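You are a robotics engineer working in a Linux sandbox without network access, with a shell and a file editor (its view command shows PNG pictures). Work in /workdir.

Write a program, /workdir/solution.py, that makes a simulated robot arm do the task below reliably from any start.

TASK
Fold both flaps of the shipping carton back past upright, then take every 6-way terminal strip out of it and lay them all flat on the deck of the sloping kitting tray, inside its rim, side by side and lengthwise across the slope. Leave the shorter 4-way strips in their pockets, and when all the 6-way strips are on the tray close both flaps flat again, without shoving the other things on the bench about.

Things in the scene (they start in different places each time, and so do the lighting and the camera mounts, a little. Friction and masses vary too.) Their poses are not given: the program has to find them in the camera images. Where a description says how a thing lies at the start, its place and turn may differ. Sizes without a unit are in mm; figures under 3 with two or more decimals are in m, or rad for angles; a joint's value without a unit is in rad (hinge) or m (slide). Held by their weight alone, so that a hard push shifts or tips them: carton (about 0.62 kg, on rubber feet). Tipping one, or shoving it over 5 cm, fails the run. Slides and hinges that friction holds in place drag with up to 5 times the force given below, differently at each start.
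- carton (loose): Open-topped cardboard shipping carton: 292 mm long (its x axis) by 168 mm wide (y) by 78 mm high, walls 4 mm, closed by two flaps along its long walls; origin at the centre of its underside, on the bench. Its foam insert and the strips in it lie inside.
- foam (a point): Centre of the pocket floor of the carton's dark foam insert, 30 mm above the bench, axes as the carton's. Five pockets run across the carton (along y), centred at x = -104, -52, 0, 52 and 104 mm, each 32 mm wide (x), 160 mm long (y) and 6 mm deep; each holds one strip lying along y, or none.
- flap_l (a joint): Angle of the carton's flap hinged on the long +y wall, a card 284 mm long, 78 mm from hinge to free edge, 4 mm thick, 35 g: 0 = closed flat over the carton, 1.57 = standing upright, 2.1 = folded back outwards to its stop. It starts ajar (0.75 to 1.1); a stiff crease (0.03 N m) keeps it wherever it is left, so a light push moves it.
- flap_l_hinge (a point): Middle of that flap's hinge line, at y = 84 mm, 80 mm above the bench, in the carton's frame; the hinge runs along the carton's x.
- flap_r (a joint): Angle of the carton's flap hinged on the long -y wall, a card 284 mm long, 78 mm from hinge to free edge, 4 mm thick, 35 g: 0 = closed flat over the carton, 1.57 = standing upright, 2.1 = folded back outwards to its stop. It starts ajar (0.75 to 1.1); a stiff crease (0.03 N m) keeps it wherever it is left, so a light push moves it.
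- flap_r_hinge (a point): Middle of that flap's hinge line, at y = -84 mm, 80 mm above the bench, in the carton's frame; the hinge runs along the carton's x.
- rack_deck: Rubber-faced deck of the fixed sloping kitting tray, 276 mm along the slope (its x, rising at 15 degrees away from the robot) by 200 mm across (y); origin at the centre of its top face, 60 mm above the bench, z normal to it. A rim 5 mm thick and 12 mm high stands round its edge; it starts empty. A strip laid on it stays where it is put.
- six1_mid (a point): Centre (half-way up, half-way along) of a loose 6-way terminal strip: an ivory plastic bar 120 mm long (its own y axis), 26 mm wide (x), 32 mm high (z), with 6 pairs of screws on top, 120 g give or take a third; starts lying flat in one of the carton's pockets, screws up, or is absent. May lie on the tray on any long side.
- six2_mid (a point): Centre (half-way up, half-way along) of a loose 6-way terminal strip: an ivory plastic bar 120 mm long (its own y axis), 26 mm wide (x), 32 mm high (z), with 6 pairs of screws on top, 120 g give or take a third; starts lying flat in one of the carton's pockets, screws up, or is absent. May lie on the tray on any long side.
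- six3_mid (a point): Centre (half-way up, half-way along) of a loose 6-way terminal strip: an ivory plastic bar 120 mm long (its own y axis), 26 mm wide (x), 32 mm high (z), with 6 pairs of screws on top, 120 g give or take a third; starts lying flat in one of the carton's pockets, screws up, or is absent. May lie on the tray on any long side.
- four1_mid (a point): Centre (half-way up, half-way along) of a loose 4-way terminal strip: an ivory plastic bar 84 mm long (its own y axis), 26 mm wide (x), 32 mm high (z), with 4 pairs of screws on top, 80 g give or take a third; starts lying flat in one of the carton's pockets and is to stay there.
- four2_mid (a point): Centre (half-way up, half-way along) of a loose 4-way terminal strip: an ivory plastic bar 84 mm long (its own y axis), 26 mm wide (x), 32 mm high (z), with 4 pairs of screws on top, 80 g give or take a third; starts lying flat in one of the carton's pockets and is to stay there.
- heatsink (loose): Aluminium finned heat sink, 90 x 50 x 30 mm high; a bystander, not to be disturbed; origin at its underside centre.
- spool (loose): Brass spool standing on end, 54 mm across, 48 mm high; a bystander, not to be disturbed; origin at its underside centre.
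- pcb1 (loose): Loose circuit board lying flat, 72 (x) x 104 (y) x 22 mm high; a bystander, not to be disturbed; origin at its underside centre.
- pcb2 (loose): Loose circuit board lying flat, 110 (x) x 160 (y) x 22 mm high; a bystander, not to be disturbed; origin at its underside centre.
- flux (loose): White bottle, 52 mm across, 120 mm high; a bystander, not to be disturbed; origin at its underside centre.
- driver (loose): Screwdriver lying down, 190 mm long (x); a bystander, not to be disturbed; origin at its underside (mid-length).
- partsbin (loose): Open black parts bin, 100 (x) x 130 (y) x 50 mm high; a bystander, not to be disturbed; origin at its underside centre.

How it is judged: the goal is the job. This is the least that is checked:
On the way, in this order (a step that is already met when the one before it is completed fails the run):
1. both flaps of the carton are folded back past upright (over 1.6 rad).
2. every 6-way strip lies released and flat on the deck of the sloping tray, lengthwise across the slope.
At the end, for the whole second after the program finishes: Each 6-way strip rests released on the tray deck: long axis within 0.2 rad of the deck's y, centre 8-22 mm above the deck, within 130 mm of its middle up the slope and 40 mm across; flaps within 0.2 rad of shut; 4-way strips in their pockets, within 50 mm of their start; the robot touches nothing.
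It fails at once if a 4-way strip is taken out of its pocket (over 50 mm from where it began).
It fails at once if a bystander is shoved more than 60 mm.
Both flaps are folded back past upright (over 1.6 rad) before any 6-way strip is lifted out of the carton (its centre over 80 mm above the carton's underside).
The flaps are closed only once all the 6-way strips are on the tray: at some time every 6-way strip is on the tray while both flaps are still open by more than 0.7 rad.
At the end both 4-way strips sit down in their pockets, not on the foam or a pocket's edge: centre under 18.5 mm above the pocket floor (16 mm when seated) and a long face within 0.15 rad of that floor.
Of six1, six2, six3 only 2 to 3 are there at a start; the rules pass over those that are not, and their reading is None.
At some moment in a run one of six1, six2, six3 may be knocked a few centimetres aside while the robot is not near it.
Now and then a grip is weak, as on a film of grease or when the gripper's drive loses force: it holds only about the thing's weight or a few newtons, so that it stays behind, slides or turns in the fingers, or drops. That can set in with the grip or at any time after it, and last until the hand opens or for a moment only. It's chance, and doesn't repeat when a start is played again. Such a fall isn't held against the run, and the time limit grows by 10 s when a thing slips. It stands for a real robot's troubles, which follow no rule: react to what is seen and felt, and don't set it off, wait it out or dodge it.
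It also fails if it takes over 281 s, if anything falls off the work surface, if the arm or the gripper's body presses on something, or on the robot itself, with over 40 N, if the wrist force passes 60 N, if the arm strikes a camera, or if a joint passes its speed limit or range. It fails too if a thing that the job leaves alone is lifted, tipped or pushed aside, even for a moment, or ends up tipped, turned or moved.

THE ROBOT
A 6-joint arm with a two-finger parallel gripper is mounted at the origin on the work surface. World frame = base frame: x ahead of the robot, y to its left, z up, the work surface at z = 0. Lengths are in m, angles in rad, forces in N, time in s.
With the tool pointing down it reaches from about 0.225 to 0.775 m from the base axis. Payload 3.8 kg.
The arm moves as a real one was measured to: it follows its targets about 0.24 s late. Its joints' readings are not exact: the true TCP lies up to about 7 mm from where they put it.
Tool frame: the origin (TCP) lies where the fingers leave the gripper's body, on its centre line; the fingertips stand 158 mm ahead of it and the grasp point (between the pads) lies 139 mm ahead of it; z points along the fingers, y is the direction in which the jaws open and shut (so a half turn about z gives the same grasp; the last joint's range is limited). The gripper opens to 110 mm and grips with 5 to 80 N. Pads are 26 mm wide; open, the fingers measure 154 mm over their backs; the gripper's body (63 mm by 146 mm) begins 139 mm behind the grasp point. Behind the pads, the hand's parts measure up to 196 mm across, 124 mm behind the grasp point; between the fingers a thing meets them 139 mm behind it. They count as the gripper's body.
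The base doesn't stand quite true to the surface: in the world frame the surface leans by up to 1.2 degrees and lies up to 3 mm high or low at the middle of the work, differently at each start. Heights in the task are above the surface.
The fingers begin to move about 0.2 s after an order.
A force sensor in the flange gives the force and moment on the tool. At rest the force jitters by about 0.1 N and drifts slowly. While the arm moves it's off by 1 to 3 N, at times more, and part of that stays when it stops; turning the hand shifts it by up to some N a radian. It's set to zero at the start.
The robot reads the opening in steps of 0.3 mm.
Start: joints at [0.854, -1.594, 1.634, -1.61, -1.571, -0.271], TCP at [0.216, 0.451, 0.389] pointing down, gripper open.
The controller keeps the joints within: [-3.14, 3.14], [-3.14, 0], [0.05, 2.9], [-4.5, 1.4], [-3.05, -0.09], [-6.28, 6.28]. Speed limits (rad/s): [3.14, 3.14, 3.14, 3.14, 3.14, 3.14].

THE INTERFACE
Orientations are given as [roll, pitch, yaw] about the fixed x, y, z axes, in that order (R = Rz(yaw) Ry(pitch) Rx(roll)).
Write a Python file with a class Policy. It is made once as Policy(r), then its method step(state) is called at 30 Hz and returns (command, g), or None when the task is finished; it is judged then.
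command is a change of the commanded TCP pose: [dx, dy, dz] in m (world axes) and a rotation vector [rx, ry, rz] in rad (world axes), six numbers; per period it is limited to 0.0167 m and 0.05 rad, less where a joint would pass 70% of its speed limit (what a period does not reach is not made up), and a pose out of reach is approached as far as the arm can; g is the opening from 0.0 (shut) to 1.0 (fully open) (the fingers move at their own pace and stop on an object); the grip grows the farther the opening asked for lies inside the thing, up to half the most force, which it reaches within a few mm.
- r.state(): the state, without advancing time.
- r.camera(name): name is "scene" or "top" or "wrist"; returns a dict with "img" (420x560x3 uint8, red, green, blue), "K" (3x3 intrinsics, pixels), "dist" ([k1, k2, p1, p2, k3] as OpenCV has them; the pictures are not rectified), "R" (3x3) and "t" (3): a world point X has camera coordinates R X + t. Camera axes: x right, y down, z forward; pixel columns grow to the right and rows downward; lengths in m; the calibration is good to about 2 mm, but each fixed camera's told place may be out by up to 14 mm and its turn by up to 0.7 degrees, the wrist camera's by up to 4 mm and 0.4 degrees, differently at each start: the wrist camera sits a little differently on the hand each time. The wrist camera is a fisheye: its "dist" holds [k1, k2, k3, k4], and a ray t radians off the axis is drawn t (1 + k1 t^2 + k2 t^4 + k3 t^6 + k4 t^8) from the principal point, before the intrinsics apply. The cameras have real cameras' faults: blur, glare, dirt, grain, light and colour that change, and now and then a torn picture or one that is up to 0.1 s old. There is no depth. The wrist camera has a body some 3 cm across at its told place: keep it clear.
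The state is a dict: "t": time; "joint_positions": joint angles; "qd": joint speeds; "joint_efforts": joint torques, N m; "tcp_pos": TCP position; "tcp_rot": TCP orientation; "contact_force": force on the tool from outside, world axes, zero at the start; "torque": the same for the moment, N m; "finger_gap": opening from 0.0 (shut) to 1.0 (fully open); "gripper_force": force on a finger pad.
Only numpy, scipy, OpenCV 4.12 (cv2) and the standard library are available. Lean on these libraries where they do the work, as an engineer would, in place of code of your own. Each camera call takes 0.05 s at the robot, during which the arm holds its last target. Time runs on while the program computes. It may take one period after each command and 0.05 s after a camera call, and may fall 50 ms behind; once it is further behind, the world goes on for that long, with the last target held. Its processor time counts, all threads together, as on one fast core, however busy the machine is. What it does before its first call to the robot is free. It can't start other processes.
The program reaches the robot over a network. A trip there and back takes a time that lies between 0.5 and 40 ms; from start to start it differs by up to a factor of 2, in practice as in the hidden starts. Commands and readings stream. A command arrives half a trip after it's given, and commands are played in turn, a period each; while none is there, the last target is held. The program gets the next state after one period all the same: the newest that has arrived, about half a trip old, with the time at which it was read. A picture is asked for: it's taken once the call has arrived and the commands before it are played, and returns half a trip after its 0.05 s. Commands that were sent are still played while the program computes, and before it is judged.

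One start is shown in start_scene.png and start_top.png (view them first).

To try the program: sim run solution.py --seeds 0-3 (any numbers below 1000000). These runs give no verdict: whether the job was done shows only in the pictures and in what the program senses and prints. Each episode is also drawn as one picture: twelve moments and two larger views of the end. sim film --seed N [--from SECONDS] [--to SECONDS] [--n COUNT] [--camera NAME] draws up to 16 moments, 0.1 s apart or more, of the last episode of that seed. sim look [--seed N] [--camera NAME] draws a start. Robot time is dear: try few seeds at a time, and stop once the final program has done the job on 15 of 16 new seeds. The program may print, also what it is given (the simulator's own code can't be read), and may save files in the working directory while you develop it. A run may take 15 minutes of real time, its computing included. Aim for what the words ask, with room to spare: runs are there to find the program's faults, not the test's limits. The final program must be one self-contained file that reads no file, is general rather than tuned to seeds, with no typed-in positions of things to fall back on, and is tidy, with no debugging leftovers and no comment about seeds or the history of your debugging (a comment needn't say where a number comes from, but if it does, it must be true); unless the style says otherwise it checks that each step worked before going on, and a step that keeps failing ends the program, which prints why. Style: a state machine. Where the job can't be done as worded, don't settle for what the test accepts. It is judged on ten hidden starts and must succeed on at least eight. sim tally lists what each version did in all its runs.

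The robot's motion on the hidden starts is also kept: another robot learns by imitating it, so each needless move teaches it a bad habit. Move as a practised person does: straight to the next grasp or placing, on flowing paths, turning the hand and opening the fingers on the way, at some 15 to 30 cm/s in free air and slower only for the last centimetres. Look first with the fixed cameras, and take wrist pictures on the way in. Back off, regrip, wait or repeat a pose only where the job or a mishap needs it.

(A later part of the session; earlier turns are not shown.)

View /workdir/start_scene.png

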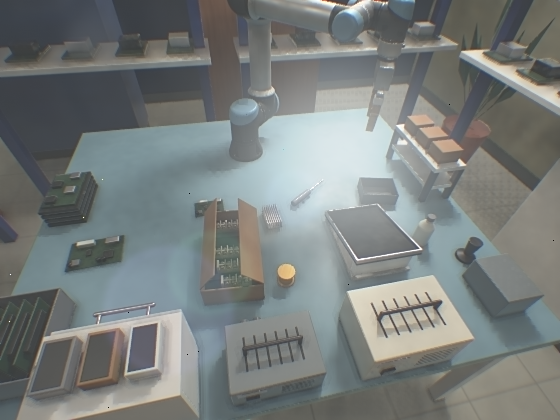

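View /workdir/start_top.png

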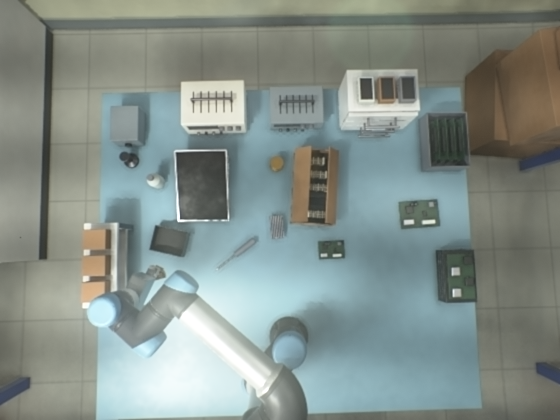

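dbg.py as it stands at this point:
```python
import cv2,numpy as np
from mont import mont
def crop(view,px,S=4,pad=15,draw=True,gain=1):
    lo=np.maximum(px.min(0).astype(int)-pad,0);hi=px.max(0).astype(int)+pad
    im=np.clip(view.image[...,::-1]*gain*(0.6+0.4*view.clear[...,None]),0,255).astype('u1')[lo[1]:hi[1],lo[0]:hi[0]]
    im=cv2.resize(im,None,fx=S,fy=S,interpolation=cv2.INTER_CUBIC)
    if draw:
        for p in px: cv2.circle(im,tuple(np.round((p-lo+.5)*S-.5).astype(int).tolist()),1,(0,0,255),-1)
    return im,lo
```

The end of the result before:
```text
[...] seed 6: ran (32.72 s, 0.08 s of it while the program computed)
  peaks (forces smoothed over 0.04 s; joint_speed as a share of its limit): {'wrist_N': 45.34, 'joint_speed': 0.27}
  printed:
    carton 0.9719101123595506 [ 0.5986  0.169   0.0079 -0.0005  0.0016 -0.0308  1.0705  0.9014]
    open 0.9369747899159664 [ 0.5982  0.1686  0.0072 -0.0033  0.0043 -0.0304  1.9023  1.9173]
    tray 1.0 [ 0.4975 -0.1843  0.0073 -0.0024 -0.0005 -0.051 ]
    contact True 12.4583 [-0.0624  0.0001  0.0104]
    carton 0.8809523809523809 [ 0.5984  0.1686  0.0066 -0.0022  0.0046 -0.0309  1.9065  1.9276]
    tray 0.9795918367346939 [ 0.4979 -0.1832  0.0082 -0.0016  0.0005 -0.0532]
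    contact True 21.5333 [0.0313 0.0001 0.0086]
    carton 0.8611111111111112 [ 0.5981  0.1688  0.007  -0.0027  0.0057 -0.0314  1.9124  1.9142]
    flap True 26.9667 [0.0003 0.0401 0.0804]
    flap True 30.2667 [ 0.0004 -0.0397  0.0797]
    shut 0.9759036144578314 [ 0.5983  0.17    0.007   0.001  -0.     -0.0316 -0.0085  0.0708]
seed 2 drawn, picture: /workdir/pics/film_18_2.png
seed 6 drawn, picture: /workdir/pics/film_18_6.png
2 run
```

View /workdir/pics/film_18_2.png

```bash
cd /workdir; cat >> dbg.py <<'E'
import pickle
def load(f):
    o=[];f=open(f,'rb')
    try:
        while 1:o.append(pickle.load(f))
    except Exception: pass
    return [x for x in o if x[0]=='shot'],[x for x in o if x[0]=='step']
E
cat > t7.py <<'E'
from dbg import *
import sys
from scipy.spatial.transform import Rotation
np.set_printoptions(precision=1,suppress=True,linewidth=150)
sh,st=load(sys.argv[1])
for _,s,o,tp,n in st:
    if o is None: continue
    tip=s['tcp_pos']+Rotation.from_euler('xyz',s['tcp_rot']).as_matrix()[:,2]*.158
    if any(float(a)<=s['t']<=float(b) for a,b in zip(sys.argv[2::2],sys.argv[3::2])): print('%.2f'%s['t'],tip*1e3,(tp-tip)*1e3,s['contact_force'],'gap %.1f %.1f F %.1f'%(s['finger_gap']*110,o[1]*110,s['gripper_force']),n)
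E
python3 t7.py data/run_s2.pkl 7 8.6 12.3 13.5 28.5 29.6
python3 - <<'E'
from dbg import *
for s in (2,6):
  sh,st=load(f'data/run_s{s}.pkl')
  print([(round(x[1]['t'],1),round(np.linalg.norm(x[1]['contact_force']))) for x in st if np.linalg.norm(x[1]['contact_force'])>4.5])
  mont([cv2.resize(x[2]['img'][120:300,170:390,::-1],None,fx=2.2,fy=2.2,interpolation=cv2.INTER_CUBIC) for x in sh[2:] if x[1]=='wrist'],4,f'm{s}.png')
E
```

View /workdir/m2.png

View /workdir/m6.png

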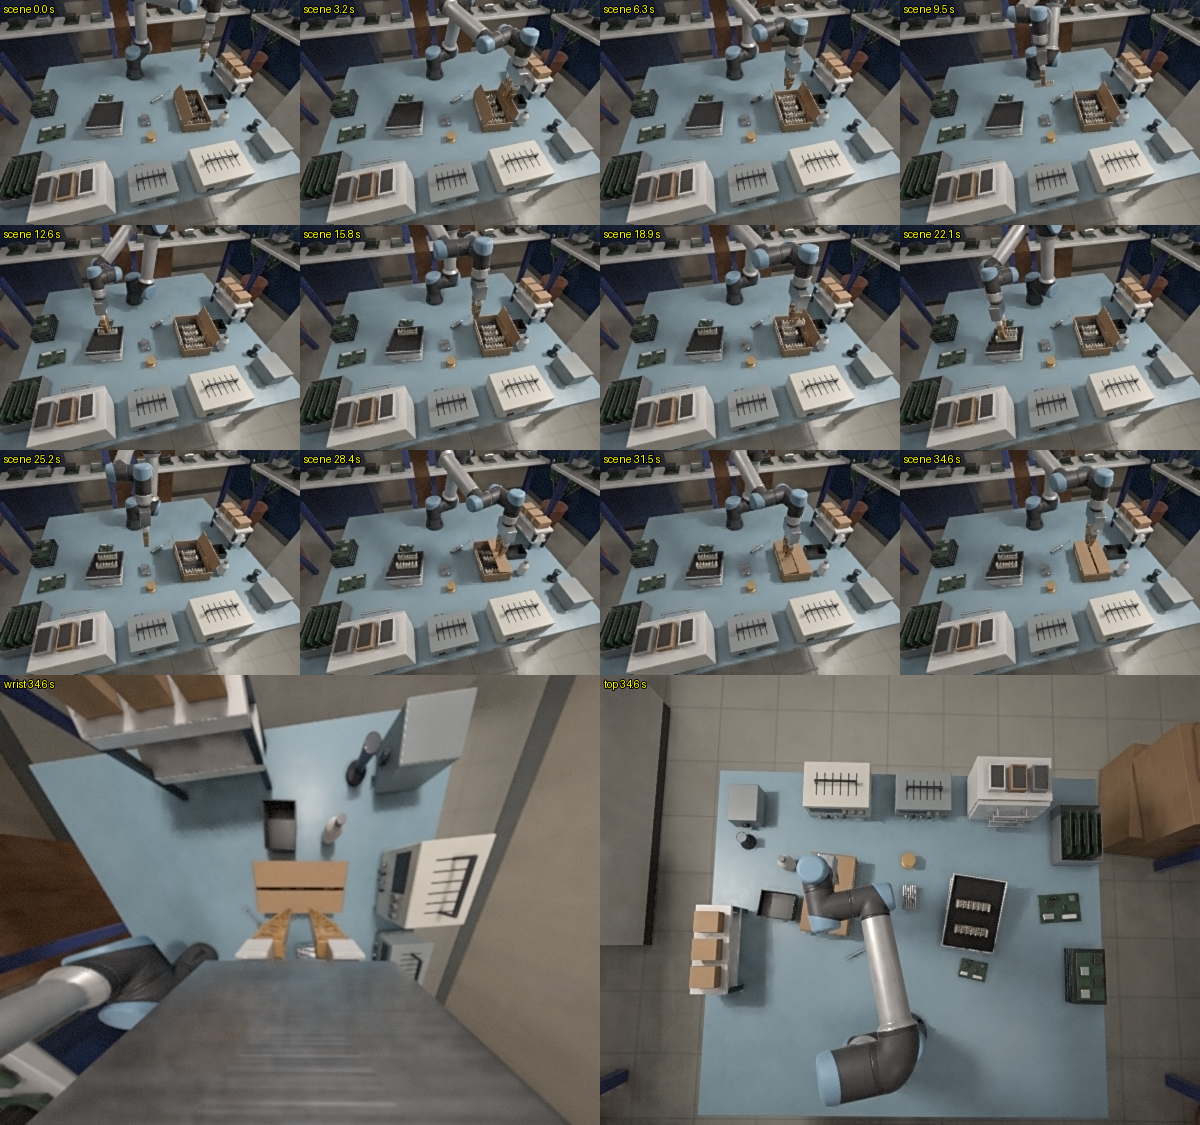

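```text
7.01 [408.8 304.2  60.8] [  0.    0.1 -13.1] [0.9 0.8 0.4] gap 37.9 38.0 F 0.0 
7.04 [408.8 304.2  58.7] [ -0.    0.1 -11. ] [0.3 1.1 0.1] gap 37.9 38.0 F 0.0 
7.08 [408.8 304.2  56.7] [-0.   0.1 -9. ] [ 0.7  1.  -0.1] gap 37.9 38.0 F 0.0 
7.11 [408.8 304.2  54.9] [ 0.   0.1 -7.2] [0.8 0.9 0.7] gap 37.9 38.0 F 0.0 
7.14 [408.8 304.3  53.4] [ 0.   0.  -5.7] [1.6 0.8 0.6] gap 37.9 38.0 F 0.0 
7.17 [408.8 304.3  52.2] [ 0.   0.  -4.5] [0.8 1.1 0. ] gap 37.9 14.0 F 0.0 
7.21 [408.8 304.3  51.2] [ 0.   0.  -3.5] [0.3 0.9 0.4] gap 37.9 14.0 F 0.0 
7.24 [408.8 304.3  50.4] [ 0.   0.  -2.7] [0.2 0.4 0.5] gap 37.9 14.0 F 0.0 
7.28 [408.8 304.3  49.8] [ 0.   0.  -2.1] [0.2 0.2 1.3] gap 37.9 14.0 F 0.0 
7.31 [408.8 304.3  49.3] [ 0.1  0.  -1.6] [0.2 0.9 0.7] gap 37.9 14.0 F 0.0 
7.34 [408.8 304.3  49. ] [ 0.   0.  -1.3] [-0.7  0.9  0. ] gap 37.9 14.0 F 0.0 
7.38 [408.8 304.3  48.7] [ 0.  0. -1.] [-0.1  1.   0.4] gap 37.9 14.0 F 0.0 
7.41 [408.8 304.3  48.4] [ 0.   0.  -0.7] [-0.2  1.1  0.6] gap 33.1 14.0 F 0.0 
7.44 [408.8 304.3  48.3] [ 0.  -0.   0.2] [ 5.6 -1.1  1.4] gap 24.6 14.0 F 16.9 
7.47 [408.9 304.3  48.2] [-0.1 -0.   1.7] [-1.5  0.1  4.6] gap 23.7 14.0 F 40.0 
7.51 [408.9 304.4  48.2] [-0.1 -0.1  4.5] [-1.2  0.2  4.9] gap 23.7 14.0 F 40.0 
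7.54 [408.9 304.3  48.2] [-0.2 -0.1  8.3] [-1.   0.4  3.7] gap 23.7 14.0 F 40.0 
7.58 [408.9 304.3  48.3] [-0.2 -0.1 13.1] [ 0.5  1.  -0.7] gap 23.7 14.0 F 40.0 
7.61 [408.8 304.3  48.6] [-0.2 -0.  17.8] [ 0.6  1.  -0.5] gap 23.7 14.0 F 40.0 
7.64 [408.6 304.2  49.2] [-0.1 -0.  22.1] [ 0.6  0.7 -1.5] gap 23.7 14.0 F 40.0 
7.67 [408.6 304.2  50.5] [-0.1 -0.  25.8] [ 0.6  0.3 -1.7] gap 23.7 14.0 F 40.0 
7.71 [408.5 304.2  52.3] [-0.1 -0.  29. ] [-0.1  0.6 -2.5] gap 23.7 14.0 F 40.0 
7.74 [408.6 304.2  54.8] [-0.2 -0.1 31.5] [ 0.1  0.6 -2.5] gap 23.7 14.0 F 40.0 
7.78 [408.6 304.2  57.8] [-0.3 -0.1 34. ] [-0.2  1.5 -2.5] gap 23.7 14.0 F 40.0 
7.81 [408.6 304.2  61.2] [-0.4 -0.1 37.2] [-0.7  0.2 -1.4] gap 23.7 14.0 F 40.0 
7.84 [408.6 304.2  64.9] [-0.5 -0.2 41.2] [-1.2 -1.1 -2.7] gap 23.7 14.0 F 40.0 
7.88 [408.6 304.2  68.9] [-0.7 -0.2 46. ] [-0.4 -0.2 -1.4] gap 23.7 14.0 F 40.0 
7.91 [408.6 304.2  73.3] [-0.7 -0.3 50.9] [-1.   0.  -1.5] gap 23.7 14.0 F 40.0 
7.94 [408.6 304.2  78.1] [-0.9 -0.3 55.4] [-0.6  0.4 -2.3] gap 23.7 14.0 F 40.0 
7.97 [408.6 304.2  83.4] [-0.9 -0.4 59.4] [-0.6  0.4 -1.3] gap 23.7 14.0 F 40.0 
8.01 [408.7 304.2  89.3] [-1.1 -0.4 62.8] [-0.   1.1 -0.8] gap 23.7 14.0 F 40.0 
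8.04 [408.6 304.2  95.8] [-1.2 -0.5 65.7] [-0.3  1.9 -1.7] gap 23.7 14.0 F 40.0 
8.07 [408.7 304.2 102.8] [-1.4 -0.6 67.9] [-0.7  1.3 -0.3] gap 23.7 14.0 F 40.0 
8.11 [408.7 304.3 110.4] [-1.7 -1.9 69.4] [2.1 0.9 0.6] gap 23.7 14.0 F 40.0 
8.14 [408.8 304.3 118.2] [-2.1 -4.4 69.2] [ 0.1  0.7 -0.7] gap 23.7 14.0 F 40.0 
8.18 [408.8 304.3 126.4] [-2.5 -8.1 67.1] [ 0.2  0.1 -1.2] gap 23.7 14.0 F 40.0 
8.21 [408.9 304.2 134.9] [ -3.1 -12.7  63.6] [-0.8  0.7 -1.8] gap 23.7 14.0 F 40.0 
8.24 [408.9 303.9 143.4] [ -3.7 -18.4  58.7] [ 0.3  2.  -1.6] gap 23.7 14.0 F 40.0 
8.28 [408.8 303.3 151.9] [ -4.4 -25.2  52.9] [-0.5  1.2 -0.9] gap 23.7 14.0 F 40.0 
8.31 [408.7 302.1 160. ] [ -5.1 -32.9  46.1] [ 0.2  3.  -1.4] gap 23.7 14.0 F 40.0 
8.34 [408.5 300.2 167.5] [ -5.8 -40.3  38.6] [0.4 2.4 0.4] gap 23.7 14.0 F 40.0 
8.38 [408.1 297.5 174.5] [ -6.3 -46.9  31.6] [-0.1  2.5 -0.6] gap 23.7 14.0 F 40.0 
8.41 [407.7 293.9 180.7] [ -6.8 -52.6  25.2] [1.4 2.3 0.2] gap 23.7 14.0 F 40.0 
8.44 [407.2 289.3 185.9] [ -7.1 -57.2  19.9] [ 1.7  0.5 -0.1] gap 23.7 14.0 F 40.0 
8.47 [406.6 283.9 190.4] [ -7.4 -61.   15.3] [2.3 0.6 1. ] gap 23.7 14.0 F 40.0 
8.51 [405.9 277.6 193.9] [ -7.6 -64.   11.7] [ 0.4  1.5 -0.5] gap 23.7 14.0 F 40.0 
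8.54 [405.2 270.7 196.8] [ -7.8 -66.4   8.7] [ 2.   2.4 -0.4] gap 23.7 14.0 F 40.0 
8.57 [404.4 263.3 199. ] [ -8.  -68.2   6.4] [ 1.   0.7 -1.9] gap 23.7 14.0 F 40.0 
12.32 [ 379.5 -236.8   61.1] [ 1.4 -0.2 -5.2] [-0.   0.7  0.1] gap 23.7 14.0 F 40.0 
12.36 [ 379.7 -236.8   60.4] [ 1.4 -0.2 -5.1] [-0.2  1.1  0.1] gap 23.7 14.0 F 40.0 
12.39 [ 379.8 -236.8   59.7] [ 1.4 -0.2 -5.1] [-0.1  0.7  0.4] gap 23.7 14.0 F 40.0 
12.43 [ 380.  -236.9   59.1] [ 1.4 -0.2 -5.2] [-0.   1.3  0.1] gap 23.7 14.0 F 40.0 
12.46 [ 380.2 -236.9   58.5] [ 1.4 -0.2 -5.2] [0.5 0.3 0.1] gap 23.7 14.0 F 40.0 
12.49 [ 380.3 -236.8   57.8] [ 1.4 -0.3 -5.1] [ 0.1 -0.2 -0.1] gap 23.7 14.0 F 40.0 
12.53 [ 380.5 -236.9   57.2] [ 1.4 -0.2 -5.1] [0.2 0.  0. ] gap 23.7 14.0 F 40.0 
12.56 [ 380.7 -236.9   56.6] [ 1.4 -0.2 -5.2] [-0.3  0.5  0.2] gap 23.7 14.0 F 40.0 
12.59 [ 380.9 -236.9   55.9] [ 1.4 -0.2 -5.2] [-0.4  0.1 -0.2] gap 23.7 14.0 F 40.0 
12.62 [ 381.  -237.    55.2] [ 1.4 -0.2 -5.1] [-0.3  0.2  0.4] gap 23.7 14.0 F 40.0 
12.66 [ 381.2 -237.    54.6] [ 1.4 -0.2 -5.1] [-0.2  0.4  0.5] gap 23.7 14.0 F 40.0 
12.69 [ 381.4 -237.    54. ] [ 1.4 -0.3 -5.1] [-0.3  0.2  0.6] gap 23.7 14.0 F 40.0 
12.72 [ 381.6 -237.    53.4] [0. 0. 0.] [-6.4  5.2 15.5] gap 23.7 14.0 F 40.0 
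12.76 [ 381.7 -237.1   53. ] [-0.1  0.1  0.4] [-16.1  11.   28.9] gap 23.7 38.0 F 40.0 
12.79 [ 381.8 -237.2   52.6] [-0.2  0.2  0.8] [-22.9  15.9  39.8] gap 23.7 38.0 F 40.0 
12.82 [ 381.9 -237.3   52.5] [-0.3  0.3  0.8] [-24.9  17.3  43.1] gap 23.7 38.0 F 40.0 
12.86 [ 381.9 -237.3   52.6] [-0.3  0.3  0.7] [-20.3  14.1  33.7] gap 23.7 38.0 F 40.0 
12.89 [ 381.8 -237.3   52.7] [-0.2  0.3  0.7] [-15.2  10.9  24.6] gap 23.7 38.0 F 40.0 
12.93 [ 381.8 -237.3   52.8] [-0.2  0.2  0.6] [-11.9   8.   18.8] gap 23.7 38.0 F 40.0 
12.96 [ 381.8 -237.2   52.9] [-0.2  0.2  0.5] [-9.   6.4 15.2] gap 23.7 38.0 F 40.0 
12.99 [ 381.8 -237.3   53. ] [-0.3  0.2  0.3] [0.2 0.4 0.7] gap 28.4 38.0 F 0.0 
13.03 [ 381.8 -237.1   53. ] [-0.4  0.1  1.1] [-0.4  0.6  1.3] gap 33.4 38.0 F 0.0 
13.06 [ 381.8 -237.1   53. ] [-0.8  0.1  2.5] [-0.1  0.6  0.9] gap 35.7 38.0 F 0.0 
13.09 [ 381.7 -237.    53. ] [-1.4  0.2  5. ] [-0.3  0.9  0.9] gap 36.9 38.0 F 0.0 
13.12 [ 381.6 -237.    53.1] [-2.3  0.3  8.6] [-0.1  1.   0.9] gap 37.6 38.0 F 0.0 
13.16 [ 381.6 -237.    53.3] [-3.4  0.4 12.9] [-0.2  0.7  0.4] gap 37.9 38.0 F 0.0 
13.19 [ 381.4 -237.    53.8] [-4.6  0.5 17.2] [ 0.1  0.1 -0.1] gap 37.9 38.0 F 0.0 
13.22 [ 381.2 -236.9   54.6] [-5.6  0.6 21.2] [-0.   0.6 -0.2] gap 37.9 38.0 F 0.0 
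13.26 [ 380.8 -236.8   55.9] [-6.4  0.7 24.7] [0.1 2.1 0.2] gap 37.9 38.0 F 0.0 
13.29 [ 380.3 -236.8   57.7] [-7.1  0.8 27.6] [ 0.4  1.6 -0. ] gap 37.9 38.0 F 0.0 
13.32 [ 379.7 -236.7   60.1] [-7.6  0.9 30. ] [ 0.4  1.4 -0.6] gap 37.9 38.0 F 0.0 
13.36 [ 379.  -236.7   62.9] [-8.  1. 32.] [ 0.3  0.8 -0.8] gap 37.9 38.0 F 0.0 
13.39 [ 378.1 -236.6   66.2] [-8.3  1.1 33.5] [ 1.   1.  -0.8] gap 37.9 38.0 F 0.0 
13.43 [ 377.3 -236.6   69.7] [-8.4  1.2 34.8] [-0.1  0.3  0.1] gap 37.9 38.0 F 0.0 
13.46 [ 376.4 -236.5   73.6] [-8.5  1.3 35.8] [0.2 0.1 0.7] gap 37.9 38.0 F 0.0 
13.49 [ 375.4 -236.5   77.6] [-8.4  1.4 36.6] [ 0.   1.  -0.1] gap 37.9 38.0 F 0.0 
28.50 [516.5 334.3  96.4] [-0.2 -0.8 -5.7] [1.2 2.2 2. ] gap 37.9 38.0 F 0.8 
28.53 [516.5 334.2  95.7] [-0.2 -0.7 -5.7] [1.2 2.1 1.9] gap 37.9 38.0 F 0.8 
28.57 [516.5 334.2  95. ] [-0.2 -0.7 -5.7] [1.1 1.5 1.8] gap 37.9 38.0 F 0.8 
28.60 [516.5 334.1  94.4] [-0.2 -0.7 -5.7] [1.  1.8 1.8] gap 37.9 38.0 F 0.8 
28.63 [516.5 334.   93.7] [-0.2 -0.7 -5.7] [1.5 1.9 1.6] gap 37.9 38.0 F 0.8 
28.67 [516.5 334.   93.1] [-0.2 -0.7 -5.7] [1.4 1.6 1.9] gap 37.9 38.0 F 0.8 
28.70 [516.5 333.9  92.4] [-0.2 -0.6 -5.6] [1.3 1.2 2.3] gap 37.9 38.0 F 0.8 
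28.73 [516.5 333.8  91.7] [-0.2 -0.6 -5.6] [1.7 1.5 2.4] gap 37.9 38.0 F 0.9 
28.77 [516.5 333.8  91. ] [-0.2 -0.6 -5.6] [0.8 1.8 2.6] gap 37.9 38.0 F 0.9 
28.80 [516.5 333.7  90.4] [-0.2 -0.7 -5.7] [1.1 1.6 2.6] gap 37.9 38.0 F 1.0 
28.83 [516.5 333.7  89.8] [-0.2 -0.7 -5.7] [0.3 1.9 7.9] gap 37.9 38.0 F 3.7 
28.87 [516.7 333.7  89.4] [0. 0. 0.] [-1.   1.5 12.6] gap 37.9 38.0 F 6.1 
28.90 [516.8 333.8  89.1] [-0.1 -0.3  1. ] [-3.7  1.  17.3] gap 37.9 38.0 F 8.4 
28.93 [516.8 333.8  88.8] [-0.3 -0.9  2.6] [-4.9  0.6 21.1] gap 37.9 38.0 F 10.6 
28.97 [516.9 333.8  88.7] [-0.4 -1.9  5.2] [-5.5  0.  21.7] gap 37.9 38.0 F 10.8 
29.00 [516.9 333.8  88.8] [-0.6 -3.4  8.6] [-4.8  0.1 18.7] gap 37.9 38.0 F 9.2 
29.03 [516.8 333.8  89.2] [-0.8 -5.1 12.8] [-4.1  0.8 13.9] gap 37.9 38.0 F 7.1 
29.07 [516.8 333.7  89.6] [-1.  -7.3 17.8] [-1.7  2.   8.5] gap 37.9 38.0 F 4.3 
29.10 [516.6 333.4  90.3] [-1.3 -9.7 23.7] [0.9 2.8 1.7] gap 37.9 38.0 F 0.9 
29.13 [516.4 332.7  91.3] [ -1.5 -12.1  30.2] [ 0.8  0.8 -1. ] gap 37.9 38.0 F 0.0 
29.17 [516.2 331.8  93. ] [ -1.7 -14.6  36.9] [ 0.2  1.5 -1. ] gap 37.9 38.0 F 0.0 
29.20 [516.  330.7  95.6] [ -2.  -17.   42.9] [-0.2  0.5 -0.4] gap 37.9 38.0 F 0.0 
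29.23 [516.  329.4  98.9] [ -2.4 -19.2  48.1] [0.6 0.4 0.4] gap 37.9 38.0 F 0.0 
29.27 [515.8 327.8 103.1] [ -2.7 -21.1  52.4] [ 1.   0.4 -0.7] gap 37.9 38.0 F 0.0 
29.30 [515.7 325.9 108. ] [ -3.1 -23.6  55.6] [ 0.5  0.4 -2.2] gap 37.9 38.0 F 0.0 
29.33 [515.5 323.7 113.6] [ -3.6 -26.9  57.4] [ 1.3  1.6 -1.3] gap 37.9 38.0 F 0.0 
29.37 [515.3 321.2 119.8] [ -4.1 -30.9  57.6] [ 2.2 -0.2  0.1] gap 37.9 38.0 F 0.0 
29.40 [515.1 318.4 126.5] [ -4.8 -35.7  56.1] [ 1.2  0.9 -0.3] gap 37.9 38.0 F 0.0 
29.43 [514.8 315.4 133.5] [ -5.5 -40.9  53.1] [ 1.4  1.5 -0.9] gap 37.9 38.0 F 0.0 
29.47 [514.5 311.8 140.7] [ -6.1 -46.2  48.5] [ 2.7  0.2 -0.4] gap 37.9 38.0 F 0.0 
29.50 [514.2 307.8 147.8] [ -6.7 -51.2  42.9] [2.6 2.4 1. ] gap 37.9 38.0 F 0.0 
29.53 [513.8 303.  154.6] [ -7.2 -55.6  36.8] [2.4 2.9 1.1] gap 37.9 38.0 F 0.0 
29.57 [513.2 297.6 161. ] [ -7.6 -59.3  31. ] [1.  2.  1.2] gap 37.9 38.0 F 0.0 
29.60 [512.6 291.6 166.8] [ -7.9 -62.4  25.9] [1.  0.4 0.7] gap 37.9 38.0 F 0.0 
[(4.2, 7), (4.2, 5), (4.3, 6), (4.3, 5), (7.4, 6), (7.5, 5), (7.5, 5), (12.7, 18), (12.8, 35), (12.8, 49), (12.8, 53), (12.9, 42), (12.9, 31), (12.9, 24), (13.0, 19), (18.5, 6), (18.6, 5), (22.8, 24), (22.9, 36), (22.9, 47), (22.9, 48), (23.0, 38), (23.0, 30), (23.0, 23), (23.1, 19), (27.4, 5), (27.7, 5), (28.8, 8), (28.9, 13), (28.9, 18), (28.9, 22), (29.0, 22), (29.0, 19), (29.0, 14), (29.1, 9), (31.0, 5), (32.1, 9), (32.2, 15), (32.2, 20), (32.2, 26), (32.3, 26), (32.3, 23), (32.3, 18), (32.4, 11)]
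[(3.3, 5), (4.7, 7), (4.7, 6), (4.7, 6), (4.8, 5), (6.6, 5), (8.0, 8), (8.0, 9), (8.0, 7), (8.6, 5), (12.5, 18), (12.5, 36), (12.5, 49), (12.6, 53), (12.6, 43), (12.6, 31), (12.7, 21), (12.7, 17), (14.1, 5), (14.4, 6), (17.0, 5), (17.1, 6), (17.1, 5), (17.6, 5), (17.7, 6), (19.1, 5), (19.1, 5), (19.2, 5), (21.5, 6), (21.5, 25), (21.6, 37), (21.6, 47), (21.6, 47), (21.7, 38), (21.7, 29), (21.7, 22), (21.8, 16), (23.7, 5), (24.6, 5), (24.7, 5), (24.8, 5), (24.8, 5), (25.4, 5), (25.4, 5), (25.6, 5), (25.7, 5), (25.7, 5), (26.9, 9), (27.0, 14), (27.0, 18), (27.0, 23), (27.1, 24), (27.1, 21), (27.1, 16), (27.2, 11), (27.2, 5), (27.7, 5), (29.0, 5), (30.2, 10), (30.3, 15), (30.3, 20), (30.3, 25), (30.4, 25), (30.4, 22), (30.4, 18), (30.5, 12), (30.5, 5), (30.7, 5)]
```

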